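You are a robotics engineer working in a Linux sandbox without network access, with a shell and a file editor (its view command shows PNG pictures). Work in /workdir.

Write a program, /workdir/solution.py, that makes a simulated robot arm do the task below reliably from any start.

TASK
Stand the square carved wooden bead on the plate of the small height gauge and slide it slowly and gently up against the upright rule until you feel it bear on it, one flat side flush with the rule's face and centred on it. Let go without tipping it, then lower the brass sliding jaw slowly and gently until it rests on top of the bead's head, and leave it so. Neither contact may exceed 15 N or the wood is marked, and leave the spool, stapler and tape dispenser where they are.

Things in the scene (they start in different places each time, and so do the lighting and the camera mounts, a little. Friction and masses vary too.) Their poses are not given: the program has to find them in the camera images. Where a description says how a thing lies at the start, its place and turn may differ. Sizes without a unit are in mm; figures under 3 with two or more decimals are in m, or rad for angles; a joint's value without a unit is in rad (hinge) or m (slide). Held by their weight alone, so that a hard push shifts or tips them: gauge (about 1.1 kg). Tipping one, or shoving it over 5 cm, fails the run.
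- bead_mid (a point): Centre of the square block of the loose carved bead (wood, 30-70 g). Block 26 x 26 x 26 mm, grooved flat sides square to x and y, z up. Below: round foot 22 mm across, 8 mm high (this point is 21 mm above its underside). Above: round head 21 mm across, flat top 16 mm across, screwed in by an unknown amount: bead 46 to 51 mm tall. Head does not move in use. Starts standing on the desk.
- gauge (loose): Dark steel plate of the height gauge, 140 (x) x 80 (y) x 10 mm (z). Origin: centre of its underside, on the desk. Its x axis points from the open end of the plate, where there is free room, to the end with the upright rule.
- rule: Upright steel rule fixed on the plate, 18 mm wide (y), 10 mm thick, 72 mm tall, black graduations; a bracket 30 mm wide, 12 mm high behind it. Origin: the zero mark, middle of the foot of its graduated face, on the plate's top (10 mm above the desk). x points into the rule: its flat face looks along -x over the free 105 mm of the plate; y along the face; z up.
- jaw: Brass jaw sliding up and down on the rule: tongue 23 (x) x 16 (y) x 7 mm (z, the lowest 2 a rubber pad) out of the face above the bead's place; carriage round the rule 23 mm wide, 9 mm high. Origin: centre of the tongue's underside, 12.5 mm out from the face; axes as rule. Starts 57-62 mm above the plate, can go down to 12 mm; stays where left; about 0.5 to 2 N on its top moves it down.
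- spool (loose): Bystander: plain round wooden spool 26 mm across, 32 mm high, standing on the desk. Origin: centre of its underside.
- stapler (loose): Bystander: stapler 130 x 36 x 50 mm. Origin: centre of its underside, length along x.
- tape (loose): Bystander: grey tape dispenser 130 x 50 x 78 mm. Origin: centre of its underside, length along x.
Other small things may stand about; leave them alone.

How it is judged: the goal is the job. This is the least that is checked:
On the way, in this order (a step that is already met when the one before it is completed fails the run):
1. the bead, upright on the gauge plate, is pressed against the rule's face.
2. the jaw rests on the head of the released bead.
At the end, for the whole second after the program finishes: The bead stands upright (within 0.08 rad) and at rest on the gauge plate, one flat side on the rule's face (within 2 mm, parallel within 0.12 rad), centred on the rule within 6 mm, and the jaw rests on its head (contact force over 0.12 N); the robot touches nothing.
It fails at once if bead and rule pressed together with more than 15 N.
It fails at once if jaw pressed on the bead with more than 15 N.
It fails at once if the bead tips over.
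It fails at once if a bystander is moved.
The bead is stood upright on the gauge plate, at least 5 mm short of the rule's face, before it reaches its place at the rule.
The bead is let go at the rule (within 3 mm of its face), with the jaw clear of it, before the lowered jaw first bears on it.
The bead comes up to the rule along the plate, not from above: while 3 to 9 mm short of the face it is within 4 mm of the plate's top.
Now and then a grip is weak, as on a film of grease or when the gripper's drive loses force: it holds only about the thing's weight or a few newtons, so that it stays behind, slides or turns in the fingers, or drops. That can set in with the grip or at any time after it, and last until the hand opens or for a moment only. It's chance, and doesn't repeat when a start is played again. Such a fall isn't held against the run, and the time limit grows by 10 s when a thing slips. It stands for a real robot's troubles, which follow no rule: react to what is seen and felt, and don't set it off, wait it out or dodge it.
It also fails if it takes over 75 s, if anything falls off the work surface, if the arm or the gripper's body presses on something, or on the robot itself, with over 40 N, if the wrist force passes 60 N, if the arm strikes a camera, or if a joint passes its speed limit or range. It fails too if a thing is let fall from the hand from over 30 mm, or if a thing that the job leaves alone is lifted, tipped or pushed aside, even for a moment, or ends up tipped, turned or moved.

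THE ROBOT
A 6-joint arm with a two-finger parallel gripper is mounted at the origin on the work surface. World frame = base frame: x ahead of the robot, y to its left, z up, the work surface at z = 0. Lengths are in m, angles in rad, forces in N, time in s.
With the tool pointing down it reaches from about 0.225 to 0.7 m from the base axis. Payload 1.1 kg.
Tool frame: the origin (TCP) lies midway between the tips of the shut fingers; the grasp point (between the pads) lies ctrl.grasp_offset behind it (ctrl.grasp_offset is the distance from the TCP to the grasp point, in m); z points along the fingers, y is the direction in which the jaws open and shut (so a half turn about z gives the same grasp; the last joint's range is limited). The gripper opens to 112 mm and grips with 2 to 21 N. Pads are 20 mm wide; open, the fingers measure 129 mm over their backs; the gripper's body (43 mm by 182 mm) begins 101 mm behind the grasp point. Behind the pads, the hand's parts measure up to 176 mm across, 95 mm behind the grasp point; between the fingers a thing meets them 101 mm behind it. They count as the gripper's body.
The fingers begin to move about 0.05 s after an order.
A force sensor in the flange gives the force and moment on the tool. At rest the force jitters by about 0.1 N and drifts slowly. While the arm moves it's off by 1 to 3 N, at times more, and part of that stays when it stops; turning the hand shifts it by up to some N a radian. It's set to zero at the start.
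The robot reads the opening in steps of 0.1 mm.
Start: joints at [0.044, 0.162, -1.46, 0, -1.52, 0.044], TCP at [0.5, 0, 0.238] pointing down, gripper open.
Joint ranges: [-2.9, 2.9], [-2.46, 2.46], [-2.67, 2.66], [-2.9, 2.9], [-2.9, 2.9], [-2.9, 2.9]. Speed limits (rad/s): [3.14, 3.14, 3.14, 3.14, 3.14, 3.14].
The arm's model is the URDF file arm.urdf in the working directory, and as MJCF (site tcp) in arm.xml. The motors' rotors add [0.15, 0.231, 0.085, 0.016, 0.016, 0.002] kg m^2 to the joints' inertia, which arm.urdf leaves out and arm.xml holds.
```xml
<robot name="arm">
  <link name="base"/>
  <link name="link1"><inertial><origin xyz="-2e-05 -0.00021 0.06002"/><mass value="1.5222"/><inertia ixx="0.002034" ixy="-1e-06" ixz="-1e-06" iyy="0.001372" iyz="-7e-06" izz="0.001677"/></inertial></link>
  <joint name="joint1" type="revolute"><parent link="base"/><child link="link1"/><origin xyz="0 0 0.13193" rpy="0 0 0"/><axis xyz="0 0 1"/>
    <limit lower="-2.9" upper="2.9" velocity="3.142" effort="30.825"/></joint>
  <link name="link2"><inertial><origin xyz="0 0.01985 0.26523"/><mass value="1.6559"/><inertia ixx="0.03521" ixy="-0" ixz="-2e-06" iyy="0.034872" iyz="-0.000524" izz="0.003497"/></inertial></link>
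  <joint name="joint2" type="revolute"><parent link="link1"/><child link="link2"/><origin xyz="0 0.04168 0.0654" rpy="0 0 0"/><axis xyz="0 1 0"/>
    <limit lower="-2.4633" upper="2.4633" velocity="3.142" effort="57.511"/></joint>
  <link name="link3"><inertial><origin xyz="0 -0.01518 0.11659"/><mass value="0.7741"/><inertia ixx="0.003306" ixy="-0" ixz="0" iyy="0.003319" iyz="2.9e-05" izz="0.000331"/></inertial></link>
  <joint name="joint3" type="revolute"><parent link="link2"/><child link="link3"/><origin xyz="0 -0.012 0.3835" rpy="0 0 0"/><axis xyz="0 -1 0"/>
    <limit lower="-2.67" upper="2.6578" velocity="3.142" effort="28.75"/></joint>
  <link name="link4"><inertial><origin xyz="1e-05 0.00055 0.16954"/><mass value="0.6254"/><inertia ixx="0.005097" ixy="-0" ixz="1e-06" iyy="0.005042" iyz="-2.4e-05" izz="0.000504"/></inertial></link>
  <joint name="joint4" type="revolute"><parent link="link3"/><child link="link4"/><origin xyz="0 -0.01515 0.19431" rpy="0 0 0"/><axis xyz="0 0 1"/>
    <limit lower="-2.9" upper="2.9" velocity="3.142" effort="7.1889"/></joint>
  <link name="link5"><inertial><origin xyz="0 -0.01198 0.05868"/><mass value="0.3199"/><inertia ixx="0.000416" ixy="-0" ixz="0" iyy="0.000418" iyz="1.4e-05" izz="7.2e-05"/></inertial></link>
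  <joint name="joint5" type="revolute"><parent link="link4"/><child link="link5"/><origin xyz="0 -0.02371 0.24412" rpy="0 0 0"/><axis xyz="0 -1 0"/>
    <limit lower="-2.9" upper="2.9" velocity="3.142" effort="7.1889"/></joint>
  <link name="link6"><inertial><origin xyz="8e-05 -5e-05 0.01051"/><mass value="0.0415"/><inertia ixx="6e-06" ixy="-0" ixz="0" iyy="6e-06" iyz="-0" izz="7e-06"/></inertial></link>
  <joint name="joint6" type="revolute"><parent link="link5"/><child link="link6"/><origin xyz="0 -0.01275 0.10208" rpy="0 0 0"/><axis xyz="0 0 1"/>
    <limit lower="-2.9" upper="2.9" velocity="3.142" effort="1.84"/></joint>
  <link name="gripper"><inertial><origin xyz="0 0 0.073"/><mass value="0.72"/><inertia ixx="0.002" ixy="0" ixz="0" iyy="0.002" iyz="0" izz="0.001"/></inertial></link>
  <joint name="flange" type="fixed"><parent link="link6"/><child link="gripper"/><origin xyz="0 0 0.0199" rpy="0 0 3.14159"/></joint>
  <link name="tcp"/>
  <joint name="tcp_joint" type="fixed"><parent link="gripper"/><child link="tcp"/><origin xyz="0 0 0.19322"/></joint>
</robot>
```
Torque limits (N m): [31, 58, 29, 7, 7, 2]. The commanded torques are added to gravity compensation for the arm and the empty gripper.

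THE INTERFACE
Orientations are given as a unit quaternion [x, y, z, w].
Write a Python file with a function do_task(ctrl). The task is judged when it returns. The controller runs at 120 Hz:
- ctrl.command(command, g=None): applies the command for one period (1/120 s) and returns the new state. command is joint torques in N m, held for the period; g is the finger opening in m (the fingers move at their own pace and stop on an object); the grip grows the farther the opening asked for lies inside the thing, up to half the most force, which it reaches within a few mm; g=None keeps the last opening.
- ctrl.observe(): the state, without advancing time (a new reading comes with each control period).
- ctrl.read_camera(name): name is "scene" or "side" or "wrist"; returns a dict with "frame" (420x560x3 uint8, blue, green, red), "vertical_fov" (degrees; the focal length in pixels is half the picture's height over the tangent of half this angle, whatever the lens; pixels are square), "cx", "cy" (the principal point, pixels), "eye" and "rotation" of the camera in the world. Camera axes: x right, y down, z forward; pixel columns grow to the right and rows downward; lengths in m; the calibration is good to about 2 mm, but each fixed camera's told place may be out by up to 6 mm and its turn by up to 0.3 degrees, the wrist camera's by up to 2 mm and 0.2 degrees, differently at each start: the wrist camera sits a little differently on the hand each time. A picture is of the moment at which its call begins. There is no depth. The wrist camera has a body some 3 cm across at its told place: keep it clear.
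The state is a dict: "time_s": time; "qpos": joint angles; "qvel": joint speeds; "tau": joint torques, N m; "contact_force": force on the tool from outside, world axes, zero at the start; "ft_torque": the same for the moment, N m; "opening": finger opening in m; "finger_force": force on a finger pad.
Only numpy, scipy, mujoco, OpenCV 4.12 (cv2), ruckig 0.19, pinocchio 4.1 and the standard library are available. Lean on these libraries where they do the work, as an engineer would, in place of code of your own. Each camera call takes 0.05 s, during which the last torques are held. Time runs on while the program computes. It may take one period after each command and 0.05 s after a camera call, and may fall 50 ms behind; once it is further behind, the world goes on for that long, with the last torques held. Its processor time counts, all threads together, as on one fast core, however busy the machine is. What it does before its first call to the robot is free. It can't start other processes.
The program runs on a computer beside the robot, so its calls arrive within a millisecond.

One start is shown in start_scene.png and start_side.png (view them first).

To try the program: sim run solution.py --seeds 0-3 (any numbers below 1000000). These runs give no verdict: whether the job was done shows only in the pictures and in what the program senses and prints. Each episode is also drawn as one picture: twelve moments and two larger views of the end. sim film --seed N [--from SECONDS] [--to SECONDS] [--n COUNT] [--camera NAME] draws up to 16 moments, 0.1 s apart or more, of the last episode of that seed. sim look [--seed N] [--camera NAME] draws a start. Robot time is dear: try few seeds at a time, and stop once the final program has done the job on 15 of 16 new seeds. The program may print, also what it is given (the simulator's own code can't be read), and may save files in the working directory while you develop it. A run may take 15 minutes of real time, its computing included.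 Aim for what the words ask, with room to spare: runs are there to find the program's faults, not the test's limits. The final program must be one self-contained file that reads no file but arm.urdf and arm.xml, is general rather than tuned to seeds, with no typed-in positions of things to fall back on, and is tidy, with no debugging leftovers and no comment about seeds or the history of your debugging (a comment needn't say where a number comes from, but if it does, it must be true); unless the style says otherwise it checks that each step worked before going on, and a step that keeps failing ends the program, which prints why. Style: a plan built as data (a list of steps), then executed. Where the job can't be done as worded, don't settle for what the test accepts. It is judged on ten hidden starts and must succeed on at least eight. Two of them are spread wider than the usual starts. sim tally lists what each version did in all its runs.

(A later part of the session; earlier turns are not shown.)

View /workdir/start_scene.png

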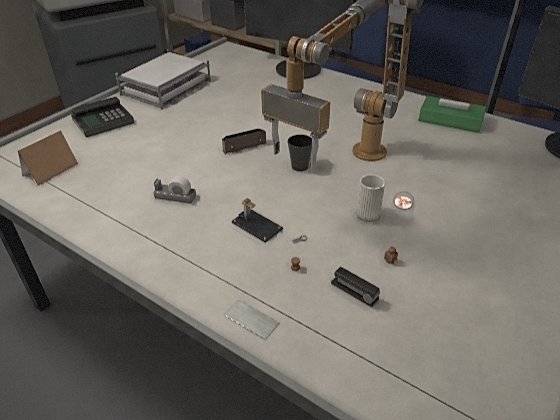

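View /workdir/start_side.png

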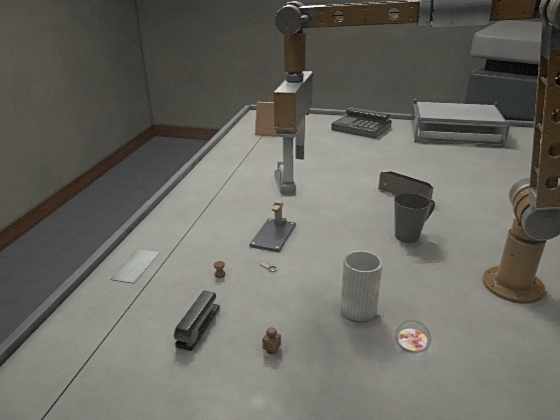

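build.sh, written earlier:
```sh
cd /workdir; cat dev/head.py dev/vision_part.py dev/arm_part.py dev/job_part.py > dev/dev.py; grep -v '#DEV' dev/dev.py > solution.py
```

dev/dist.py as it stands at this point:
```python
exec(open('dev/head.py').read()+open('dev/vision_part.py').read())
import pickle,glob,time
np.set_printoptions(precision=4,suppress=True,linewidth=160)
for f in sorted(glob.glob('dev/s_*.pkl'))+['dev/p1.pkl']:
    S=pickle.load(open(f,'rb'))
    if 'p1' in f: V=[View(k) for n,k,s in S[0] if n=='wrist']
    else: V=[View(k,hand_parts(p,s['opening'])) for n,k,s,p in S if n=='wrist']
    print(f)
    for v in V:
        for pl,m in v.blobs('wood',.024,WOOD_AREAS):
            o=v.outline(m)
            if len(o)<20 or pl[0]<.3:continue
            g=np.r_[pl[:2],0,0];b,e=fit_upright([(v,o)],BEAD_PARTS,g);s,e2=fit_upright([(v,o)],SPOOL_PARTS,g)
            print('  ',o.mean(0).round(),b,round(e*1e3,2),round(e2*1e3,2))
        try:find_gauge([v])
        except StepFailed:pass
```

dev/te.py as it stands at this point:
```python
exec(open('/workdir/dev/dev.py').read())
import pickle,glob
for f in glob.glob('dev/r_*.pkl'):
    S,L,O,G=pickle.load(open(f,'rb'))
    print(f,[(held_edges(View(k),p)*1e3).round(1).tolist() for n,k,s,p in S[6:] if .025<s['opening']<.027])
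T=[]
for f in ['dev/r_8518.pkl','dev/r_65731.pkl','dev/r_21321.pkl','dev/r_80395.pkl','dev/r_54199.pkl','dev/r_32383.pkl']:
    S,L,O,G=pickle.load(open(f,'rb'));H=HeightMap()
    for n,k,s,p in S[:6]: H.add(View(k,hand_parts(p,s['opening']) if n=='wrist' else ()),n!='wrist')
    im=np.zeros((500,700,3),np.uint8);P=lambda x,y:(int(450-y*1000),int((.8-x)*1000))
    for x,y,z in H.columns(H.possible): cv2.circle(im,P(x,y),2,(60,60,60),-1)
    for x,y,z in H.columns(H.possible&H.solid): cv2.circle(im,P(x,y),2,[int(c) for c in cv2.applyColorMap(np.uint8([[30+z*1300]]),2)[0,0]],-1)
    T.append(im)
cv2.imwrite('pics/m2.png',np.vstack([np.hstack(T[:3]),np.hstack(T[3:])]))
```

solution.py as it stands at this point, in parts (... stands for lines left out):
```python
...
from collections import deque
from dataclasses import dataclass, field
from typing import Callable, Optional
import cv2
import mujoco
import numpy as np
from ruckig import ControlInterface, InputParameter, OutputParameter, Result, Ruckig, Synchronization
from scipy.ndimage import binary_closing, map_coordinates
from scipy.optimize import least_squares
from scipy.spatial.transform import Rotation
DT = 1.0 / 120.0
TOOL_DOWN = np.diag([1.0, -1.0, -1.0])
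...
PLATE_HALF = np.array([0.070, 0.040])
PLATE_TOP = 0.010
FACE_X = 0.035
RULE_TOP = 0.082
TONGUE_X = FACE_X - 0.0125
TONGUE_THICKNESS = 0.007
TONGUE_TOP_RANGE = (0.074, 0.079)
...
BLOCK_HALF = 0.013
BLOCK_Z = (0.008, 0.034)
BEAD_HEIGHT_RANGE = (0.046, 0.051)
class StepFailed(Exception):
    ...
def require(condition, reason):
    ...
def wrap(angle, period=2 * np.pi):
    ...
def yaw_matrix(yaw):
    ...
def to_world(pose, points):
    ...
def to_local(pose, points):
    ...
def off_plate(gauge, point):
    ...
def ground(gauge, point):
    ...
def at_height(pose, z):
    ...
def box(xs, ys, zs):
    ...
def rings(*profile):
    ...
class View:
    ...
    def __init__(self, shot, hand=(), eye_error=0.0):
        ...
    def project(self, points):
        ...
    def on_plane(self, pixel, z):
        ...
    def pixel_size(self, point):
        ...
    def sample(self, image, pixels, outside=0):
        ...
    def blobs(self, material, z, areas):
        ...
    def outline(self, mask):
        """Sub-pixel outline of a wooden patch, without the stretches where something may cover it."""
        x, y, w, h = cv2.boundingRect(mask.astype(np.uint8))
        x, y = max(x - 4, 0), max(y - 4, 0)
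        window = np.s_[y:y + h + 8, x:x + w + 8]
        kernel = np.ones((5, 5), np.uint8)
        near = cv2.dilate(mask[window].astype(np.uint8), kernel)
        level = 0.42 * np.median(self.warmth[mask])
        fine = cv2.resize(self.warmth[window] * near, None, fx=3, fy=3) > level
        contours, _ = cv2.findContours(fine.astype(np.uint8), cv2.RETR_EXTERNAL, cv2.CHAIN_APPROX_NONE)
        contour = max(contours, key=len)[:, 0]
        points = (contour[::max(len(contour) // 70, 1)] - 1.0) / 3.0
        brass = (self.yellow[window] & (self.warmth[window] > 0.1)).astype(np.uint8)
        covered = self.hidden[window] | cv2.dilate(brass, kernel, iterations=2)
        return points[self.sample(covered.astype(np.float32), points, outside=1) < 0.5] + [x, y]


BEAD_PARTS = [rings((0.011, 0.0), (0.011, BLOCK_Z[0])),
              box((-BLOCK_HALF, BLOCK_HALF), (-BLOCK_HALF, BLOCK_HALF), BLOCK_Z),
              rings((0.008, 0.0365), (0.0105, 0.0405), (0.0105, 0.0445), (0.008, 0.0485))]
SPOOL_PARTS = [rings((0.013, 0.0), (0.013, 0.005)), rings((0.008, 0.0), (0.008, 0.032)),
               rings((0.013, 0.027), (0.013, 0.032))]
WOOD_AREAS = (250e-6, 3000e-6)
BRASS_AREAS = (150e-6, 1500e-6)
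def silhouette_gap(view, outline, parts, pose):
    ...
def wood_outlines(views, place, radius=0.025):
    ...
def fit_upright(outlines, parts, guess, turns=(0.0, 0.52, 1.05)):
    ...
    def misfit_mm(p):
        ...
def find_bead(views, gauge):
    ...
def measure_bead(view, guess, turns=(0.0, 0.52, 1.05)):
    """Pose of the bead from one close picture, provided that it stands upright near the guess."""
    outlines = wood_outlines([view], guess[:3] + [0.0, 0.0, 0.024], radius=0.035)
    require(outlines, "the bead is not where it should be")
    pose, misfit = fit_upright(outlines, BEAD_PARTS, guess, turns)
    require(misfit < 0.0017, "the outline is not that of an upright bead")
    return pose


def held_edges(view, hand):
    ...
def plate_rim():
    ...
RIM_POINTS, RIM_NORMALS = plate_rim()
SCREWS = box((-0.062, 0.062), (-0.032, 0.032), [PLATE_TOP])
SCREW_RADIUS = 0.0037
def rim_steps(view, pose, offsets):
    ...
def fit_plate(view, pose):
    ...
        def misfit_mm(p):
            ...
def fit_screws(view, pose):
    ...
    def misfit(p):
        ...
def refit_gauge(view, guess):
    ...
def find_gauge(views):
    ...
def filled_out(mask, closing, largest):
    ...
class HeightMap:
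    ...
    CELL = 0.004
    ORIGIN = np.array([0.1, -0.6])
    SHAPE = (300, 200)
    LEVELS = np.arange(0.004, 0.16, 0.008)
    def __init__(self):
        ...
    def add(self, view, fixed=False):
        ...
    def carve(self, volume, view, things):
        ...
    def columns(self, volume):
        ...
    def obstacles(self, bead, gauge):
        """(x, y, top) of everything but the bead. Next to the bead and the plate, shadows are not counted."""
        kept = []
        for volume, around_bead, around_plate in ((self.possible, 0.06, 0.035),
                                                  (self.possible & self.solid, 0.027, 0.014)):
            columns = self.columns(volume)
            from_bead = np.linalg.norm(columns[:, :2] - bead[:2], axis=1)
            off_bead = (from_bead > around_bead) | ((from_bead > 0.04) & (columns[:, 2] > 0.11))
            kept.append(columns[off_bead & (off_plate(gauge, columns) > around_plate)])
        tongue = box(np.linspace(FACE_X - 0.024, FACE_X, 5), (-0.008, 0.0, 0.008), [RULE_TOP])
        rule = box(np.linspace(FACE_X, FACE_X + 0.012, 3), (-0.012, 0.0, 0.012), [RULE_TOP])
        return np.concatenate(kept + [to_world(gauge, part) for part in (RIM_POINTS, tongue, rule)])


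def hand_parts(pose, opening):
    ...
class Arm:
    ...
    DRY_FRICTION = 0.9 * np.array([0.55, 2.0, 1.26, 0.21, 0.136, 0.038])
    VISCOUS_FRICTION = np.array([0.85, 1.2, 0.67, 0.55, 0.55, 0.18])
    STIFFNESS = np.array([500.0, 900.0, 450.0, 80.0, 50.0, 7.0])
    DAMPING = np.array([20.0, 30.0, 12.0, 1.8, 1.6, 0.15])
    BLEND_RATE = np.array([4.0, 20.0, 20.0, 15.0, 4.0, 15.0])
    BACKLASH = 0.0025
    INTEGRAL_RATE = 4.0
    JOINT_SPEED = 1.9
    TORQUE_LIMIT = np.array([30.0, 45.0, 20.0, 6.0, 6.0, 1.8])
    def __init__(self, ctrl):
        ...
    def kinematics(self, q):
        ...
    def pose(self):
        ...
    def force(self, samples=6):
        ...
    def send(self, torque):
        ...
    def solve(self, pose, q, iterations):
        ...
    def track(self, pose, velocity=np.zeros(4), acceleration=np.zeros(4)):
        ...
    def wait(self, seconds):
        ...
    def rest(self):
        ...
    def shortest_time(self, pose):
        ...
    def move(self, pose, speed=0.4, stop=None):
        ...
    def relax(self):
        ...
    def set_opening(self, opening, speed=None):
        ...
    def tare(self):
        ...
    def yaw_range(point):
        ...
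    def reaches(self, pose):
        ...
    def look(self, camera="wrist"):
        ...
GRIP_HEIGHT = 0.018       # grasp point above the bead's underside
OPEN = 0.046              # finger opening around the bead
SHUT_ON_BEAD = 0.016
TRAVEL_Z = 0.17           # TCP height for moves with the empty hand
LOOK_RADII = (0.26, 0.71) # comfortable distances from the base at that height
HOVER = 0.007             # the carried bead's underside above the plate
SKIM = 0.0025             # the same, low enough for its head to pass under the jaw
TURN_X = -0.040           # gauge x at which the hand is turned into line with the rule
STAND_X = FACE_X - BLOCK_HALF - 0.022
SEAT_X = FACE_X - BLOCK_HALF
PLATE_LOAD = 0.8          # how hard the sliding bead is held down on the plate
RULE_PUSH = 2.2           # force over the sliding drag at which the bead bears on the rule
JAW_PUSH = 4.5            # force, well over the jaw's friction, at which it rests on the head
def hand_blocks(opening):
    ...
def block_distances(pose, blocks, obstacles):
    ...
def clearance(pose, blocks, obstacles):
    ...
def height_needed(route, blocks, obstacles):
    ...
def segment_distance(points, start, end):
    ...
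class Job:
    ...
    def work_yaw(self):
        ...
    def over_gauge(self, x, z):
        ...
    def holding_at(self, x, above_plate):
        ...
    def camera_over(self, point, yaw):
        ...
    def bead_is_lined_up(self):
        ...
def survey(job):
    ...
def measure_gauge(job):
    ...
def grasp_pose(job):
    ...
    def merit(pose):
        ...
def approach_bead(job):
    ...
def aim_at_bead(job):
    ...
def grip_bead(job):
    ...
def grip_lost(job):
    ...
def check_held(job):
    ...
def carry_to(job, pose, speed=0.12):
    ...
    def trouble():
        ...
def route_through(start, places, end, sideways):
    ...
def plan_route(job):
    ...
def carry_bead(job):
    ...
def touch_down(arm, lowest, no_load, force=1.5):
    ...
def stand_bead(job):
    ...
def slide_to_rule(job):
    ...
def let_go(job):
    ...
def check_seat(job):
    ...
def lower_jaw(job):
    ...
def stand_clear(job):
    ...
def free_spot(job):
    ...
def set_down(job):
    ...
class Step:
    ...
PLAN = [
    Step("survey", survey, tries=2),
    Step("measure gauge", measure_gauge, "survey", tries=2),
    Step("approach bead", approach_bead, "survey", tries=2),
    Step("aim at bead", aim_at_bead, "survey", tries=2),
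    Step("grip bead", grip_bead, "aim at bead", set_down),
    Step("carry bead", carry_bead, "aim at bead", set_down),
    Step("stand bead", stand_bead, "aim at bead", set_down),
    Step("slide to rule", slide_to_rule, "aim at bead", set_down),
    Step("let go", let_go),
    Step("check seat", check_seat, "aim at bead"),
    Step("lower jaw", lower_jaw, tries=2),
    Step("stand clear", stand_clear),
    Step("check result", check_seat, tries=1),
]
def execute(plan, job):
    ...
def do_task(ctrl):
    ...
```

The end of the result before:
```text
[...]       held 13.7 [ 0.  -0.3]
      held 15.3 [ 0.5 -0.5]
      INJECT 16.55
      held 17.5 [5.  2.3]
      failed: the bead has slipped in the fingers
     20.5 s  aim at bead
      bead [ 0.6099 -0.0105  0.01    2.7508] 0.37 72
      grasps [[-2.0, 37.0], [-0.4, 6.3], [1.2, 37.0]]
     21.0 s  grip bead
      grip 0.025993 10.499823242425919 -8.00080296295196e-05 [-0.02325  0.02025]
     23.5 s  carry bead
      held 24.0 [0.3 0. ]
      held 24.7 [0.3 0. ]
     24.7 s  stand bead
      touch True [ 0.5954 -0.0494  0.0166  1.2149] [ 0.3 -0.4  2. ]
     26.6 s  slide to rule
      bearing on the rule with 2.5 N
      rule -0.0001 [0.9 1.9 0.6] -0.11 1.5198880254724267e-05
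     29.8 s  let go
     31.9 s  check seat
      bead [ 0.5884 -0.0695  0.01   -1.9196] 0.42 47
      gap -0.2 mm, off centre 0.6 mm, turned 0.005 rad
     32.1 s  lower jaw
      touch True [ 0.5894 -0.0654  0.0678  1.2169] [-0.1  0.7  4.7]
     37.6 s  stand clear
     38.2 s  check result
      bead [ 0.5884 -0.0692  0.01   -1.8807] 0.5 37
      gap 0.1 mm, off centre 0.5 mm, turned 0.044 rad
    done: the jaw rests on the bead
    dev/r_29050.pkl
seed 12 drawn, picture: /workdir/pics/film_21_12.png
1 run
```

```bash
cd /workdir; python - <<'E'
exec(open('dev/ed.py').read())
s=open('dev/vision_part.py').read()
s=between(s,"            from_bead =","            kept.append","            off_bead = np.linalg.norm(columns[:, :2] - bead[:2], axis=1) > around_bead\n")
open('dev/vision_part.py','w').write(s)
E
sh dev/build.sh; cat > dev/tl.py <<'E'
import pickle,glob,sys
for lv in ['0.42','0.33','0.26']:
  exec(open('/workdir/solution.py').read().replace('level = 0.42','level = '+lv));print(lv)
  for f in sorted(glob.glob('dev/r_*.pkl')):
    if '34708' in f: continue
    S,L,O,G=pickle.load(open(f,'rb'));o=[]
    for n,k,s,p in S[8:]:
        if s['opening']>.04:
            v=View(k,hand_parts(p,s['opening']));B=v.blobs('wood',.03,WOOD_AREAS)
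            pl=min((b[0] for b in B),key=lambda q:np.linalg.norm(q[:2]-(p[:2] if p[2]<.12 else v.eye[:2])))
            g=np.r_[pl[:2],ground(G,pl),G[3]];b,e=fit_upright(wood_outlines([v],pl),BEAD_PARTS,g)
            t='%.2f'%(e*1e3)
            if g[2]>0:
                gg=refit_gauge(v,G);l=to_local(gg,b[:3]);t+='(%.1f %.1f %.2f)'%(22-l[0]*1e3,l[1]*1e3,wrap(b[3]-gg[3],np.pi/2))
            o.append(t)
    print('  ',f,*o)
E
python dev/tl.py
```

```text
0.42
   dev/r_21321.pkl 0.61 0.77 0.31(-0.3 1.1 -0.03) 0.40(-0.0 1.0 -0.03)
   dev/r_29050.pkl 0.39 0.55 0.37(63.1 0.3 -0.04) 0.42(-0.1 0.6 0.00) 0.50(0.1 0.3 0.04)
   dev/r_32383.pkl 0.41 0.60 0.48(-0.1 0.4 0.01) 0.41(0.1 -0.1 0.02)
   dev/r_4595.pkl 0.36 1.36 1.06 0.54(-0.9 1.3 -0.01) 0.68(-0.4 1.2 -0.02)
   dev/r_52986.pkl 0.30 0.51 0.70 0.50(-0.5 0.7 0.00) 0.53(-0.8 0.6 -0.02)
   dev/r_54199.pkl 0.32 0.44 0.42(0.6 0.6 -0.02) 0.51(0.8 0.4 -0.01)
   dev/r_65731.pkl 0.26 0.52 0.27(-0.5 0.9 -0.02) 0.33(-0.4 0.7 -0.04)
   dev/r_80395.pkl 0.92 0.92 0.61(0.1 -2.0 -0.00) 0.62(-0.1 -0.7 -0.02) 0.48(0.3 -0.8 -0.01)
   dev/r_8518.pkl 0.31 1.05 1.02 0.35(-1.3 1.2 0.01) 0.53(-0.8 1.0 -0.04)
0.33
   dev/r_21321.pkl 0.29 0.52 0.57(0.1 0.8 -0.03) 0.58(0.3 0.6 -0.04)
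   dev/r_29050.pkl 0.30 0.37 0.46(63.1 0.3 -0.05) 0.37(0.2 0.4 -0.01) 0.52(0.4 0.2 0.01)
   dev/r_32383.pkl 0.33 0.39 0.47(0.2 0.1 0.00) 0.46(0.5 -0.4 0.00)
   dev/r_4595.pkl 0.67 0.77 0.67 0.52(-0.5 1.1 -0.03) 0.60(-0.0 1.0 -0.04)
   dev/r_52986.pkl 0.46 0.29 0.43 0.72(-0.1 -0.2 -0.05) 0.66(-0.4 0.1 -0.04)
   dev/r_54199.pkl 0.57 0.40 0.61(1.2 0.5 -0.03) 0.63(1.4 0.2 -0.02)
   dev/r_65731.pkl 0.46 0.29 0.41(-0.2 0.7 -0.04) 0.47(-0.0 0.5 -0.05)
   dev/r_80395.pkl 0.67 0.50 0.94(0.6 -2.4 -0.01) 0.64(0.5 -1.2 -0.03) 0.54(0.8 -1.2 -0.01)
   dev/r_8518.pkl 0.65 0.69 0.63 0.35(-0.8 0.9 -0.02) 0.50(-0.3 0.9 -0.05)
0.26
   dev/r_21321.pkl 0.37 0.47 0.78(0.4 0.6 -0.05) 0.72(0.6 0.4 -0.04)
   dev/r_29050.pkl 0.62 0.42 0.72(63.1 0.2 -0.06) 0.47(0.5 0.1 -0.02) 0.61(0.7 -0.0 -0.00)
   dev/r_32383.pkl 0.61 0.43 0.59(0.5 -0.1 -0.01) 0.58(0.8 -0.6 -0.01)
   dev/r_4595.pkl 1.05 0.64 0.55 0.58(-0.2 0.9 -0.03) 0.63(0.1 0.9 -0.06)
   dev/r_52986.pkl 0.84 0.38 0.54 0.90(0.3 -0.3 -0.06) 0.83(-0.0 -0.1 -0.05)
   dev/r_54199.pkl 1.03 0.66 0.77(1.7 0.4 -0.04) 0.87(1.8 0.1 -0.04)
   dev/r_65731.pkl 0.89 0.39 0.58(0.1 0.5 -0.05) 0.65(0.3 0.3 -0.06)
   dev/r_80395.pkl 0.79 0.37 1.19(1.0 -2.6 -0.01) 0.69(0.7 -1.3 -0.03) 0.63(1.0 -1.3 -0.02)
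   dev/r_8518.pkl 1.03 0.60 0.56 0.44(-0.5 0.7 -0.04) 0.54(0.0 0.8 -0.07)
```

```bash
cd /workdir; sed -i 's/level = 0.42/level = 0.36/; s/require(misfit < 0.0017/require(misfit < 0.002/' dev/vision_part.py; sh dev/build.sh; sed -n '/^# -* arm control/,$p' solution.py; awk 'length>120' solution.py
```

```text
# ---------------------------------------------------------------- arm control

class Arm:
    """Computed-torque control of the downward-pointing tool. A pose is (x, y, z, yaw)."""

    DRY_FRICTION = 0.9 * np.array([0.55, 2.0, 1.26, 0.21, 0.136, 0.038])
    VISCOUS_FRICTION = np.array([0.85, 1.2, 0.67, 0.55, 0.55, 0.18])
    STIFFNESS = np.array([500.0, 900.0, 450.0, 80.0, 50.0, 7.0])
    DAMPING = np.array([20.0, 30.0, 12.0, 1.8, 1.6, 0.15])
    BLEND_RATE = np.array([4.0, 20.0, 20.0, 15.0, 4.0, 15.0])
    BACKLASH = 0.0025
    INTEGRAL_RATE = 4.0
    JOINT_SPEED = 1.9
    TORQUE_LIMIT = np.array([30.0, 45.0, 20.0, 6.0, 6.0, 1.8])

    def __init__(self, ctrl):
        self.ctrl = ctrl
        self.model = mujoco.MjModel.from_xml_path("arm.xml")
        self.data = mujoco.MjData(self.model)
        self.state = ctrl.observe()
        self.opening_goal = None
        self.mount_error = np.zeros(3)
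        self.forces = deque([np.zeros(3)], maxlen=30)
        self.integral = np.zeros(6)
        self.q_goal = np.array(self.state["qpos"])
        self.q_motor = self.q_goal.copy()
        self.goal = self.pose()

    def kinematics(self, q):
        """TCP position, TCP rotation and Jacobian at the joint angles q."""
        self.data.qpos[:] = q
        mujoco.mj_kinematics(self.model, self.data)
        mujoco.mj_comPos(self.model, self.data)
        jacobian = np.zeros((6, 6))
        mujoco.mj_jacSite(self.model, self.data, jacobian[:3], jacobian[3:], 0)
        return self.data.site_xpos[0].copy(), self.data.site_xmat[0].reshape(3, 3).copy(), jacobian

    def pose(self):
        """The measured pose; the yaw is unwrapped to agree with the last joint."""
        q = self.state["qpos"]
        position, rotation, _ = self.kinematics(q)
        rough = q[0] - q[5]
        return np.r_[position, rough + wrap(np.arctan2(rotation[1, 0], rotation[0, 0]) - rough)]

    def force(self, samples=6):
        return np.mean(list(self.forces)[-samples:], axis=0)

    def send(self, torque):
        before = self.state
        self.state = self.ctrl.command(np.clip(torque, -self.TORQUE_LIMIT, self.TORQUE_LIMIT), self.opening_goal)
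        if self.state["time_s"] - before["time_s"] > 1.5 * DT:
            self.q_motor += self.state["qpos"] - before["qpos"]
        else:
            self.q_motor += 0.5 * (before["qvel"] + self.state["qvel"]) * DT
        play = np.clip(self.q_motor - self.state["qpos"], -self.BACKLASH, self.BACKLASH)
        self.q_motor = self.state["qpos"] + (1.0 - self.BLEND_RATE * DT) * play
        self.forces.append(np.array(self.state["contact_force"]))

    def solve(self, pose, q, iterations):
        """Joint angles for a pose, by Newton steps from q, and the Jacobian there."""
        wanted = yaw_matrix(pose[3]) @ TOOL_DOWN
        for _ in range(iterations):
            position, rotation, jacobian = self.kinematics(q)
            turn = 0.5 * np.cross(rotation.T, wanted.T).sum(axis=0)
            q = q + np.linalg.solve(jacobian, np.r_[pose[:3] - position, turn])
        return q, jacobian

    def track(self, pose, velocity=np.zeros(4), acceleration=np.zeros(4)):
        """One control period towards the given pose."""
        self.goal = np.array(pose)
        self.q_goal, jacobian = self.solve(pose, self.q_goal, 2)
        twists = np.zeros((6, 2))
        twists[[0, 1, 2, 5]] = np.c_[velocity, acceleration]
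        v_goal, a_goal = np.linalg.solve(jacobian, twists).T
        error = self.q_goal - v_goal * DT - self.q_motor
        self.integral = np.clip(self.integral + self.INTEGRAL_RATE * error * DT, -0.003, 0.003)
        feedback = (self.STIFFNESS * (error + self.integral)
                    + self.DAMPING * (v_goal - a_goal * DT - self.state["qvel"]))
        mujoco.mj_crb(self.model, self.data)
        inertial = np.zeros(6)
        mujoco.mj_mulM(self.model, self.data, inertial, a_goal)
        friction = self.DRY_FRICTION * np.tanh((v_goal + 3.0 * error) / 0.003) + self.VISCOUS_FRICTION * v_goal
        self.send(feedback + inertial + friction)

    def wait(self, seconds):
        for _ in range(round(seconds / DT)):
            self.track(self.goal)

    def rest(self):
        """Leave the arm on gravity compensation; its dry friction holds it while the program computes."""
        self.integral[:] = 0.0
        self.send(np.zeros(6))

    def shortest_time(self, pose):
        """How long the straight line to a pose takes at constant speed with no joint above JOINT_SPEED."""
        q, fastest = self.q_goal, 0.0
        for between in np.linspace(self.goal, pose, 9):
            q, jacobian = self.solve(between, q, 2)
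            rates = np.linalg.solve(jacobian, np.insert(pose - self.goal, 3, [0.0, 0.0]))
            fastest = max(fastest, np.abs(rates).max())
        return fastest / self.JOINT_SPEED

    def move(self, pose, speed=0.4, stop=None):
        """Move on a straight line. Returns True if stop() ended the move early."""
        inp, out, planner = InputParameter(4), OutputParameter(4), Ruckig(4, DT)
        inp.current_position, inp.target_position = list(self.goal), list(pose)
        inp.synchronization = Synchronization.Phase
        acceleration = np.clip(4.0 * speed, 0.2, 1.5)
        joint_bound = np.abs(pose - self.goal) / max(self.shortest_time(pose), DT) + 0.001
        inp.max_velocity = list(np.minimum([speed] * 3 + [1.6], joint_bound))
        inp.max_acceleration = [acceleration] * 3 + [6.0]
        inp.max_jerk = [8.0 * acceleration] * 3 + [40.0]
        stopped, result = False, Result.Working
        while result == Result.Working:
            result = planner.update(inp, out)
            out.pass_to_input(inp)
            self.track(np.array(out.new_position), out.new_velocity, out.new_acceleration)
            if stop and not stopped and stop():
                stopped, result = True, Result.Working
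                inp.control_interface = ControlInterface.Velocity
                inp.synchronization = Synchronization.No
                inp.max_acceleration, inp.max_jerk = [2.0] * 3 + [10.0], [60.0] * 3 + [200.0]
        return stopped

    def relax(self):
        """Stop pushing: take the present pose as the goal."""
        self.goal = self.pose()
        self.integral[:] = 0.0

    def set_opening(self, opening, speed=None):
        """Move the fingers, at a limited speed if one is given, and wait until they are still."""
        if speed:
            start = self.state["opening"]
            for self.opening_goal in np.linspace(start, opening, 2 + int(abs(opening - start) / speed / DT)):
                self.wait(DT)
        self.opening_goal = opening
        for _ in range(15):
            before = self.state["opening"]
            self.wait(0.1)
            if abs(self.state["opening"] - before) < 0.0003:
                break

    def tare(self):
        """The force reading at rest, which stands for no contact at this pose."""
        self.wait(0.25)
        return self.force(20)

    @staticmethod
    def yaw_range(point):
        """The hand yaws at a place that keep the last joint inside its range."""
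        return np.arctan2(point[1], point[0]) + 0.04 + np.array([-2.8, 2.8])

    def reaches(self, pose):
        low, high = self.yaw_range(pose)
        return low < pose[3] < high and 0.23 < np.linalg.norm(pose[:2]) < 0.76

    def look(self, camera="wrist"):
        self.wait(0.1)
        self.rest()
        pose, shot = self.pose(), self.ctrl.read_camera(camera)
        if camera != "wrist":
            return View(shot)
        return View(shot, hand_parts(pose, self.state["opening"]), yaw_matrix(pose[3]) @ self.mount_error)


# ---------------------------------------------------------------- clearance

GRIP_HEIGHT = 0.018       # grasp point above the bead's underside
OPEN = 0.046              # finger opening around the bead
SHUT_ON_BEAD = 0.016
TRAVEL_Z = 0.17           # TCP height for moves with the empty hand
LOOK_RADII = (0.26, 0.71) # comfortable distances from the base at that height
HOVER = 0.007             # the carried bead's underside above the plate
SKIM = 0.0025             # the same, low enough for its head to pass under the jaw
TURN_X = -0.040           # gauge x at which the hand is turned into line with the rule
STAND_X = FACE_X - BLOCK_HALF - 0.022
SEAT_X = FACE_X - BLOCK_HALF
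PLATE_LOAD = 0.8          # how hard the sliding bead is held down on the plate
RULE_PUSH = 2.2           # force over the sliding drag at which the bead bears on the rule
JAW_PUSH = 4.5            # force, well over the jaw's friction, at which it rests on the head


def hand_blocks(opening):
    """The hand as blocks: (centre x, centre y, half length, half width, underside above the TCP)."""
    blocks = [(0.0, 0.0, 0.022, 0.091, 0.106), (0.074, 0.022, 0.02, 0.02, 0.15)]
    for side in (-1.0, 1.0):
        blocks.append((0.0, side * (opening / 2 + 0.0045), 0.011, 0.0045, 0.0))
        blocks.append((0.0, side * (opening / 2 + 0.009), 0.013, 0.009, 0.025))
    return blocks


def block_distances(pose, blocks, obstacles):
    """Per block and obstacle: the level distance between them, and how far the obstacle rises above the block."""
    local = to_local(pose, obstacles)
    blocks = np.array(blocks)[:, None]
    outside = np.maximum(np.abs(local[:, :2] - blocks[..., :2]) - blocks[..., 2:4], 0.0)
    return np.linalg.norm(outside, axis=-1), local[:, 2] - blocks[..., 4]


def clearance(pose, blocks, obstacles):
    distance, rise = block_distances(pose, blocks, obstacles)
    return distance[rise > 0].min(initial=1.0)


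def height_needed(route, blocks, obstacles):
    """Lowest TCP height at which the blocks pass over every obstacle within 10 mm of the route."""
    needed = 0.0
    for start, end in zip(route, route[1:]):
        middle, length = (start[:2] + end[:2]) / 2, np.linalg.norm(end[:2] - start[:2])
        near = obstacles[np.linalg.norm(obstacles[:, :2] - middle, axis=1) < length / 2 + 0.12]
        near = near[(near[:, 2] > 0.1) | (segment_distance(near[:, :2], start[:2], end[:2]) < 0.05)]
        for pose in np.linspace(start, end, 2 + int(length / 0.015 + abs(end[3] - start[3]) / 0.2)):
            distance, rise = block_distances(pose * [1, 1, 0, 1], blocks, near)
            needed = max(needed, rise[distance < 0.010].max(initial=0.0))
    return needed


def segment_distance(points, start, end):
    span = end - start
    share = np.clip((points - start) @ span / max(span @ span, 1e-9), 0.0, 1.0)
    return np.linalg.norm(points - start - share[:, None] * span, axis=1)


# ---------------------------------------------------------------- the steps

@dataclass
class Job:
    """What the steps know and pass on to each other."""

    arm: Arm
    tcp_height: float                             # TCP above the underside of the held bead
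    heights: HeightMap = field(default_factory=HeightMap)
    obstacles: Optional[np.ndarray] = None
    gauge: Optional[np.ndarray] = None
    bead: Optional[np.ndarray] = None             # where the bead last stood free
    camera: Optional[np.ndarray] = None           # the wrist camera's place relative to the TCP
    facing: float = np.pi                         # hand yaw at the rule, relative to the gauge
    held_x: float = 0.0                           # the held bead's offset along the pads
    edges: Optional[np.ndarray] = None            # held_edges() just after gripping
    grip_force: float = 0.0
    no_load: Optional[np.ndarray] = None          # force reading just before the bead meets the plate

    @property
    def work_yaw(self):
        return wrap(self.gauge[3] + self.facing)

    def over_gauge(self, x, z):
        """Hand pose over the gauge's centre line."""
        return np.r_[to_world(self.gauge, [x, 0.0, z]), self.work_yaw]

    def holding_at(self, x, above_plate):
        """Hand pose that puts the held bead over the gauge's centre line."""
        return self.over_gauge(x - np.cos(self.facing) * self.held_x, PLATE_TOP + above_plate + self.tcp_height)

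    def camera_over(self, point, yaw):
        """Hand pose that puts the wrist camera over a point, or as near to it as the arm can."""
        place = point[:2] - (yaw_matrix(yaw) @ self.camera)[:2]
        place *= np.clip(np.linalg.norm(place), *LOOK_RADII) / np.linalg.norm(place)
        return np.r_[place, TRAVEL_Z, np.clip(yaw, *self.arm.yaw_range(place))]

    def bead_is_lined_up(self):
        """Whether the bead was taken up so near its seat that it only has to be slid up again."""
        x, y, _ = to_local(self.gauge, self.bead[:3])
        return STAND_X - 0.01 < x < FACE_X and abs(y) < 0.01 and abs(self.arm.goal[3] - self.work_yaw) < 0.3


def survey(job):
    """Fly over the desk; find the bead and the gauge, and map everything else."""
    arm, views = job.arm, []
    arm.opening_goal = 0.0
    if arm.goal[2] < TRAVEL_Z:
        arm.move(at_height(arm.goal, TRAVEL_Z))
    for x, y in ((0.57, 0.21), (0.42, 0.21), (0.42, -0.17), (0.57, -0.17)):
        arm.move(np.array([x, y, 0.31, 0.0]), 0.5)
        views.append(arm.look())
        job.heights.add(views[-1])
    job.camera = to_local(arm.pose(), views[-1].eye)
    for camera in ("side", "scene"):
        job.heights.add(arm.look(camera), fixed=True)
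    job.gauge = find_gauge(views)
    job.bead = find_bead(views, job.gauge)
    job.obstacles = job.heights.obstacles(job.bead, job.gauge)


def measure_gauge(job):
    """Fit the plate from straight above, twice, a quarter turn apart: the difference is the camera's mount error."""
    arm = job.arm
    job.facing = np.pi
    if not all(arm.reaches(job.over_gauge(x, 0.0)) for x in (TURN_X, FACE_X)):
        job.facing = 0.0
    fits, turns = [], []
    for yaw in (job.work_yaw - np.copysign(np.pi / 2, job.work_yaw), job.work_yaw):
        arm.move(job.camera_over(job.gauge, yaw))
        job.gauge = refit_gauge(arm.look(), job.gauge)
        fits.append(job.gauge)
        turns.append(yaw_matrix(arm.goal[3])[:2, :2])
    error = np.linalg.solve(turns[0] - turns[1], fits[0][:2] - fits[1][:2])
    error = np.clip(error, -0.003, 0.003)
    arm.mount_error[:2] += error
    job.gauge = np.r_[fits[1][:2] - turns[1] @ error, 0.0, (fits[0][3] + fits[1][3]) / 2]


def grasp_pose(job):
    """Of the four square grasps, one with room around it and little turning to do afterwards."""
    next_yaw = job.work_yaw if job.bead[2] > 0 else 0.0

    def merit(pose):
        return min(clearance(pose, hand_blocks(OPEN), job.obstacles), 0.015) - 0.002 * abs(pose[3] - next_yaw)

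    first = wrap(job.bead[3], np.pi / 2)
    poses = [np.r_[job.bead[:2], job.bead[2] + job.tcp_height, first + k * np.pi / 2] for k in range(-2, 3)]
    return max(filter(job.arm.reaches, poses), key=merit)


def approach_bead(job):
    """Measure the bead from straight above, then bring the open hand over it."""
    arm = job.arm
    arm.opening_goal = OPEN
    arm.move(job.camera_over(job.bead, grasp_pose(job)[3]), 0.5)
    job.bead = measure_bead(arm.look(), job.bead)
    arm.move(at_height(grasp_pose(job), TRAVEL_Z))


def aim_at_bead(job):
    """Measure the bead from close by and line the fingers up with two of its flat sides."""
    arm = job.arm
    above = at_height(arm.goal, RULE_TOP + 0.012)
    arm.move(at_height(above, max(above[2], height_needed([above, above], hand_blocks(OPEN), job.obstacles))), 0.3)
    job.bead = measure_bead(arm.look(), job.bead)
    grasp = grasp_pose(job)
    needed = height_needed([arm.goal, grasp], hand_blocks(OPEN), job.obstacles)
    if needed > arm.goal[2]:
        arm.move(at_height(arm.goal, needed + 0.005))
    arm.move(at_height(grasp, arm.goal[2]), 0.2)


def grip_bead(job):
    """Straddle the block, close on it, and note how it sits in the hand."""
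    arm = job.arm
    no_load = arm.tare()
    grasp = at_height(arm.goal, job.bead[2] + job.tcp_height)
    require(not arm.move(grasp, 0.07, lambda: arm.force()[2] - no_load[2] > 4.0), "the fingers met something")
    arm.set_opening(SHUT_ON_BEAD, speed=0.05)
    job.grip_force = arm.state["finger_force"]
    require(abs(arm.state["opening"] - 2 * BLOCK_HALF) < 0.002, "the fingers did not close on the block's flat sides")
    require(job.grip_force > 4.0, "the grip is weak")
    job.held_x = to_local(arm.pose(), job.bead[:3])[0]
    job.edges = held_edges(arm.look(), arm.pose())


def grip_lost(job):
    state = job.arm.state
    return abs(state["opening"] - 2 * BLOCK_HALF) > 0.0025 or state["finger_force"] < 0.4 * job.grip_force


def check_held(job):
    require(not grip_lost(job), "the grip has given way")
    shift = held_edges(job.arm.look(), job.arm.pose()) - job.edges
    require(np.abs(shift).max() < 0.002, "the bead has slipped in the fingers")


def carry_to(job, pose, speed=0.12):
    """Move the held bead, stopping if the grip gives way or the hand is knocked."""
    arm = job.arm

    def trouble():
        return grip_lost(job) or np.linalg.norm(arm.force(4) - arm.force(30)) > 5.0

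    require(not arm.move(pose, speed, trouble), "the grip gave way or the bead met something")


def route_through(start, places, end, sideways):
    """Hand poses from start to end by way of places, turning on the spot between the legs."""
    route = [start]
    for place in [*places, end[:2]]:
        here = route[-1]
        heading = np.arctan2(place[1] - here[1], place[0] - here[0])
        yaw = here[3] + wrap(heading + np.pi / 2 - here[3], np.pi) if sideways else here[3]
        route += [np.r_[here[:3], yaw], np.r_[place, here[2], yaw]]
    return route + [end]


def plan_route(job):
    """Level route to the plate's open end: as low as the obstacles allow, so that a slip is no fall.

    The bead travels along the direction in which the fingers shut if there is room to turn,
    because that way the pads guide it even without friction.
    """
    start, end = job.arm.goal, job.holding_at(TURN_X, HOVER)
    if job.bead[2] > 0:
        return [at_height(pose, PLATE_TOP + SKIM + job.tcp_height) for pose in route_through(start, [], end, False)]
    blocks = hand_blocks(2 * BLOCK_HALF) + [(0.0, 0.0, BLOCK_HALF, BLOCK_HALF, -job.tcp_height)]
    span = end[:2] - start[:2]
    across = np.array([-span[1], span[0]]) / np.linalg.norm(span)
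    detours = [(0.0, [])] + [(0.1 * abs(aside), [start[:2] + share * span + aside * across])
                             for aside in (0.03, -0.03, 0.06, -0.06, 0.09, -0.09, 0.13, -0.13)
                             for share in (0.5, 0.3, 0.7)]
    best_cost, best = np.inf, None
    for sideways in (True, False):
        for penalty, places in detours:
            penalty += 0.0 if sideways else 0.015
            route = route_through(start, places, end, sideways)
            if penalty < best_cost and all(map(job.arm.reaches, route)):
                extra = max(height_needed(route, blocks, job.obstacles) + 0.006 - end[2], 0.0)
                if extra + penalty < best_cost:
                    best_cost, best = extra + penalty, [at_height(pose, end[2] + extra) for pose in route]
    require(best, "there is no route to the plate")
    return best


def carry_bead(job):
    """Lift the bead and bring it over the plate, looking at it on the way."""
    if job.bead_is_lined_up():
        return
    job.arm.rest()
    route = plan_route(job)
    carry_to(job, route[0], 0.06)
    check_held(job)
    for start, end in zip(route, route[1:]):
        for pose in np.linspace(start, end, 50):
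            if off_plate(job.gauge, start) > 0.04 > off_plate(job.gauge, pose):
                carry_to(job, pose)
                check_held(job)
                break
        carry_to(job, end)
    if route[-1][2] > job.holding_at(TURN_X, HOVER)[2]:
        carry_to(job, job.holding_at(TURN_X, HOVER), 0.06)
    check_held(job)


def touch_down(arm, lowest, no_load, force=1.5):
    """Go down slowly until something bears on the hand. Returns whether it did."""
    felt = arm.move(at_height(arm.goal, lowest), 0.006, lambda: arm.force()[2] - no_load[2] > force)
    return felt


def stand_bead(job):
    """Stand the bead on the plate, well short of the rule."""
    arm = job.arm
    x = np.clip(to_local(job.gauge, arm.goal[:3])[0], STAND_X, SEAT_X - 0.012)
    carry_to(job, at_height(arm.goal, PLATE_TOP + SKIM + job.tcp_height), 0.04)
    carry_to(job, job.holding_at(x, SKIM), 0.06)
    job.no_load = arm.tare()
    standing = PLATE_TOP + job.tcp_height
    require(touch_down(arm, standing - 0.003, job.no_load), "the plate was not felt under the bead")
    require(abs(arm.pose()[2] - standing) < 0.0025, "the bead met the plate at the wrong height")


def slide_to_rule(job):
    """Slide the bead along the plate, bearing lightly on it, until the rule is felt."""
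    arm = job.arm
    forward = yaw_matrix(job.gauge[3])[:, 0]
    seat = job.holding_at(SEAT_X, 0.0)
    level, speed, drag = arm.pose()[2], 0.0, deque([0.0], maxlen=90)
    arm.relax()
    while True:
        to_go = (seat[:3] - arm.pose()[:3]) @ forward
        load = arm.force() - job.no_load
        if to_go > 0.003:
            drag.append(-load @ forward)
        if -load @ forward - np.mean(drag) > RULE_PUSH or to_go < -0.003:
            break
        require(not grip_lost(job), "the grip has given way")
        speed += np.clip((0.012 if to_go > 0.006 else 0.004) - speed, -0.05 * DT, 0.05 * DT)
        climb = np.clip(0.0012 * (load[2] - PLATE_LOAD), -0.002, 0.002)
        velocity = np.r_[speed * forward[:2], climb, 0.0]
        goal = arm.goal + velocity * DT
        goal[2] = np.clip(goal[2], level - 0.001, level + 0.001)
        arm.track(goal, velocity)
    arm.wait(0.2)
    push = (job.no_load - arm.force(30)) @ forward - np.mean(drag)
    arm.relax()
    print(f"  bearing on the rule with {push:.1f} N")
    require(to_go < 0.003, "the bead was stopped short of the rule")
    require(push > 1.2, "the rule was not felt: the bead gives in the fingers")


def let_go(job):
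    """Open slowly and rise above the rule."""
    arm = job.arm
    arm.set_opening(max(2 * BLOCK_HALF, arm.state["opening"]) + 0.003, speed=0.015)
    arm.set_opening(OPEN)
    require(arm.state["opening"] > OPEN - 0.003, "the fingers did not open")
    job.bead = np.r_[arm.goal[:2], ground(job.gauge, arm.goal), arm.goal[3]]
    arm.move(at_height(arm.goal, RULE_TOP + 0.012), 0.1)


def check_seat(job):
    """See, in one picture of both, that the bead stands flush and centred at the rule."""
    arm = job.arm
    back = arm.goal
    detour = []
    if job.facing == 0.0:
        # The camera is behind the rule and has to be swung round to the open end.
        detour = [at_height(back, TRAVEL_Z), job.camera_over(job.over_gauge(-0.06, 0.0), wrap(job.gauge[3] + np.pi))]
    for pose in detour:
        arm.move(pose)
    view = arm.look()
    for pose in [*detour[:1], back]:
        arm.move(pose)
    job.gauge = refit_gauge(view, job.gauge)
    job.bead = measure_bead(view, np.r_[to_world(job.gauge, [SEAT_X, 0.0, PLATE_TOP]), job.gauge[3]], turns=(0.0,))
    x, y, _ = to_local(job.gauge, job.bead[:3])
    turn = wrap(job.bead[3] - job.gauge[3], np.pi / 2)
    print(f"  gap {1000 * (SEAT_X - x):.1f} mm, off centre {1000 * y:.1f} mm, turned {turn:.3f} rad")
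    require(SEAT_X - x < 0.002 and abs(y) < 0.004 and abs(turn) < 0.1, "the bead is not flush and centred at the rule")


def lower_jaw(job):
    """Push the tongue down with the shut fingertips until the bead's head is felt under it."""
    arm = job.arm
    arm.opening_goal = 0.0
    above = job.over_gauge(FACE_X - 0.017, RULE_TOP + 0.012)
    arm.move(above, 0.2)
    arm.set_opening(0.0)
    arm.move(at_height(above, TONGUE_TOP_RANGE[1] + 0.003), 0.05)
    lowest, highest = PLATE_TOP + TONGUE_THICKNESS + np.array(BEAD_HEIGHT_RANGE)
    felt = touch_down(arm, lowest - 0.004, arm.tare(), force=JAW_PUSH)
    reached = arm.pose()[2]
    arm.move(at_height(above, reached + 0.003), 0.01)
    arm.move(above, 0.1)
    require(felt and lowest - 0.002 < reached < highest + 0.002, "the jaw did not stop at the height of the bead's head")


def stand_clear(job):
    job.arm.opening_goal = OPEN
    job.arm.move(at_height(job.arm.goal, RULE_TOP + 0.02), 0.1)
    job.arm.set_opening(OPEN)


def free_spot(job):
    """The nearest hand pose under which the bead has firm ground and the fingers room to open."""
    here = job.arm.goal
    if off_plate(job.gauge, here) < 0.010:
        inside = np.clip(to_local(job.gauge, here[:3])[:2], 0.014 - PLATE_HALF, PLATE_HALF - 0.014)
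        return np.r_[to_world(job.gauge, [*inside, here[2]]), here[3]]
    blocks = hand_blocks(OPEN) + [(0.0, 0.0, BLOCK_HALF, BLOCK_HALF, -job.tcp_height)]
    for offset in rings(*[(radius, 0.0) for radius in np.arange(0.0, 0.1, 0.01)]):
        spot = here + np.r_[offset, 0.0]
        if off_plate(job.gauge, spot) > 0.02 and clearance(at_height(spot, job.tcp_height), blocks, job.obstacles) > 0.002:
            return spot
    return here


def set_down(job):
    """After trouble: stand the bead nearby if it is still between the fingers, and rise."""
    arm = job.arm
    if SHUT_ON_BEAD + 0.002 < arm.state["opening"] < OPEN - 0.003:
        arm.move(free_spot(job), 0.04)
        no_load = arm.tare()
        standing = at_height(arm.goal, ground(job.gauge, arm.goal) + job.tcp_height)
        arm.move(standing, 0.02, lambda: arm.force()[2] - no_load[2] > 2.5)
    arm.relax()
    let_go(job)


# ---------------------------------------------------------------- the plan

@dataclass(frozen=True)
class Step:
    name: str
    run: Callable[[Job], None]
    resume_at: Optional[str] = None               # where to go on after a failure; by default the same step
    recover: Optional[Callable[[Job], None]] = None
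    tries: int = 3


PLAN = [
    Step("survey", survey, tries=2),
    Step("measure gauge", measure_gauge, "survey", tries=2),
    Step("approach bead", approach_bead, "survey", tries=2),
    Step("aim at bead", aim_at_bead, "survey", tries=2),
    Step("grip bead", grip_bead, "aim at bead", set_down),
    Step("carry bead", carry_bead, "aim at bead", set_down),
    Step("stand bead", stand_bead, "aim at bead", set_down),
    Step("slide to rule", slide_to_rule, "aim at bead", set_down),
    Step("let go", let_go),
    Step("check seat", check_seat, "aim at bead"),
    Step("lower jaw", lower_jaw, tries=2),
    Step("stand clear", stand_clear),
    Step("check result", check_seat, tries=1),
]


def execute(plan, job):
    names = [step.name for step in plan]
    failures = dict.fromkeys(names, 0)
    index = 0
    while index < len(plan):
        step = plan[index]
        print(f"{job.arm.state['time_s']:5.1f} s  {step.name}")
        try:
            step.run(job)
            index += 1
        except StepFailed as reason:
            print(f"  failed: {reason}")
            failures[step.name] += 1
            if step.recover:
                step.recover(job)
            require(failures[step.name] < step.tries, f"'{step.name}' keeps failing: {reason}")
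            index = names.index(step.resume_at or step.name)


def do_task(ctrl):
    job = Job(Arm(ctrl), tcp_height=GRIP_HEIGHT - ctrl.grasp_offset)
    try:
        execute(PLAN, job)
        print("done: the jaw rests on the bead")
    except StepFailed as reason:
        print(f"gave up: {reason}")
    job.arm.wait(0.1)
    job.arm.rest()
    require(felt and lowest - 0.002 < reached < highest + 0.002, "the jaw did not stop at the height of the bead's head")
        if off_plate(job.gauge, spot) > 0.02 and clearance(at_height(spot, job.tcp_height), blocks, job.obstacles) > 0.002:
```

```bash
cd /workdir; python - <<'E'
exec(open('dev/ed.py').read())
s=open('dev/arm_part.py').read()
s=rep(s,'"""Computed-torque control of the downward-pointing tool. A pose is (x, y, z, yaw)."""','''"""Joint PID with inertia and friction feedforward for the downward-pointing tool. A pose is (x, y, z, yaw).

    The gears have backlash, and feeding back the link angles alone makes the arm hunt in it. The loop is
    closed on `q_motor` instead: the integrated joint speeds, drawn towards the link angles at BLEND_RATE.
    """''')
s=rep(s,'''            for self.opening_goal in np.linspace(start, opening, 2 + int(abs(opening - start) / speed / DT)):
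''','''            for between in np.linspace(start, opening, 2 + int(abs(opening - start) / speed / DT)):
                self.opening_goal = between
''')
s=rep(s,'''    def look(self, camera="wrist"):
''','''    def look(self, camera="wrist"):
        """Come to rest and take a picture."""
''')
open('dev/arm_part.py','w').write(s)
s=open('dev/job_part.py').read()
s=rep(s,"LOOK_RADII = (0.26, 0.71) # comfortable distances from the base at that height","LOOK_REACH = 0.71         # farthest from the base that the hand goes at that height")
s=rep(s,"place *= np.clip(np.linalg.norm(place), *LOOK_RADII) / np.linalg.norm(place)","place *= np.clip(np.linalg.norm(place), 0.26, LOOK_REACH) / np.linalg.norm(place)")
s=between(s,"    felt = arm.move(at_height(arm.goal, lowest)","def stand_bead","    return arm.move(at_height(arm.goal, lowest), 0.006, lambda: arm.force()[2] - no_load[2] > force)\n\n\n")
s=rep(s,'''    require(felt and lowest - 0.002 < reached < highest + 0.002, "the jaw did not stop at the height of the bead's head")
''','''    require(felt and lowest - 0.002 < reached < highest + 0.002, "the jaw did not stop at the bead's height")
    print(f"  the jaw stopped {1000 * (reached - PLATE_TOP - TONGUE_THICKNESS):.1f} mm above the plate")
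''')
s=between(s,"def stand_clear","def free_spot",'''def stand_clear(job):
    """Rise well above the rule and open the fingers, so that the camera sees past them."""
    arm = job.arm
    arm.opening_goal = OPEN
    arm.move(at_height(arm.goal, RULE_TOP + 0.02), 0.1)
    arm.set_opening(OPEN)
    require(arm.pose()[2] > RULE_TOP + 0.01 and arm.state["opening"] > OPEN - 0.003, "the hand is not clear")


''')
s=rep(s,'''        if off_plate(job.gauge, spot) > 0.02 and clearance(at_height(spot, job.tcp_height), blocks, job.obstacles) > 0.002:
''','''        room = clearance(at_height(spot, job.tcp_height), blocks, job.obstacles)
        if room > 0.002 and off_plate(job.gauge, spot) > 0.02:
''')
s=rep(s,'''no_load[2] > 2.5)
    arm.relax()
    let_go(job)
''','''no_load[2] > 2.5)
        arm.relax()
        let_go(job)
    else:
        arm.relax()
        job.bead = at_height(arm.goal, ground(job.gauge, arm.goal))
        arm.move(at_height(arm.goal, max(arm.goal[2], RULE_TOP + 0.012)), 0.1)
        arm.set_opening(OPEN)
''')
s=rep(s,'''def execute(plan, job):
''','''def execute(plan, job):
    """Run the steps in order; raises StepFailed once a step has used up its tries."""
''')
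s=rep(s,"Fit the plate from straight above, twice, a quarter turn apart: the difference is the camera's mount error.","Fit the plate from above, twice, a quarter turn apart: the difference shows the camera's mount error.")
open('dev/job_part.py','w').write(s)
E
sh dev/build.sh; awk 'length>120' solution.py; sim run solution.py --seeds 100-103
```

```text
seed 100: ran (36.83 s, 0.28 s of it while the program computed)
  peaks (forces smoothed over 0.04 s; joint_speed as a share of its limit): {'wrist_N': 4.3, 'joint_speed': 0.59}
  printed:
      0.0 s  survey
      4.6 s  measure gauge
      7.3 s  approach bead
      9.5 s  aim at bead
     10.5 s  grip bead
     13.2 s  carry bead
     20.7 s  stand bead
     23.0 s  slide to rule
      bearing on the rule with 2.1 N
     26.8 s  let go
     28.9 s  check seat
      gap -0.6 mm, off centre -0.1 mm, turned -0.030 rad
     29.0 s  lower jaw
      the jaw stopped 50.9 mm above the plate
     34.6 s  stand clear
     35.3 s  check result
      gap -0.5 mm, off centre -0.1 mm, turned -0.037 rad
    done: the jaw rests on the bead
seed 101: ran (38.98 s, 0.22 s of it while the program computed)
  peaks (forces smoothed over 0.04 s; joint_speed as a share of its limit): {'wrist_N': 3.98, 'joint_speed': 0.64}
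  printed:
      0.0 s  survey
      4.6 s  measure gauge
      7.3 s  approach bead
     10.1 s  aim at bead
     11.1 s  grip bead
     13.8 s  carry bead
     22.3 s  stand bead
     24.6 s  slide to rule
      bearing on the rule with 1.3 N
     28.5 s  let go
     30.6 s  check seat
      gap 0.8 mm, off centre 0.5 mm, turned -0.024 rad
     30.7 s  lower jaw
      the jaw stopped 47.9 mm above the plate
     36.8 s  stand clear
     37.4 s  check result
      gap 1.1 mm, off centre 0.3 mm, turned -0.013 rad
    done: the jaw rests on the bead
seed 102: ran (48.69 s, 0.42 s of it while the program computed)
  peaks (forces smoothed over 0.04 s; joint_speed as a share of its limit): {'wrist_N': 2.5, 'joint_speed': 0.61}
  printed:
      0.0 s  survey
      4.6 s  measure gauge
      7.6 s  approach bead
      9.5 s  aim at bead
     10.6 s  grip bead
     13.3 s  carry bead
     17.8 s  stand bead
     20.2 s  slide to rule
      bearing on the rule with 0.7 N
      failed: the rule was not felt: the bead gives in the fingers
     26.5 s  aim at bead
     27.0 s  grip bead
     29.5 s  carry bead
     29.5 s  stand bead
     31.4 s  slide to rule
      bearing on the rule with -0.4 N
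      failed: the rule was not felt: the bead gives in the fingers
     36.9 s  aim at bead
     37.3 s  grip bead
     39.8 s  carry bead
     39.8 s  stand bead
     41.8 s  slide to rule
      bearing on the rule with -0.1 N
      failed: the rule was not felt: the bead gives in the fingers
    gave up: 'slide to rule' keeps failing: the rule was not felt: the bead gives in the fingers
seed 103: ran (36.21 s, 0.37 s of it while the program computed)
  peaks (forces smoothed over 0.04 s; joint_speed as a share of its limit): {'wrist_N': 5.38, 'joint_speed': 0.64}
  printed:
      0.0 s  survey
      4.6 s  measure gauge
      7.7 s  approach bead
     10.6 s  aim at bead
     11.5 s  grip bead
     14.2 s  carry bead
     19.5 s  stand bead
     21.9 s  slide to rule
      bearing on the rule with 2.0 N
     25.4 s  let go
     27.5 s  check seat
      gap 0.3 mm, off centre -0.5 mm, turned -0.020 rad
     27.7 s  lower jaw
      the jaw stopped 46.2 mm above the plate
     34.0 s  stand clear
     34.6 s  check result
      gap 0.4 mm, off centre -0.1 mm, turned -0.035 rad
    done: the jaw rests on the bead
seed 100 drawn, picture: /workdir/pics/film_25_100.png
seed 101 drawn, picture: /workdir/pics/film_25_101.png
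seed 102 drawn, picture: /workdir/pics/film_25_102.png
seed 103 drawn, picture: /workdir/pics/film_25_103.png
4 run
```

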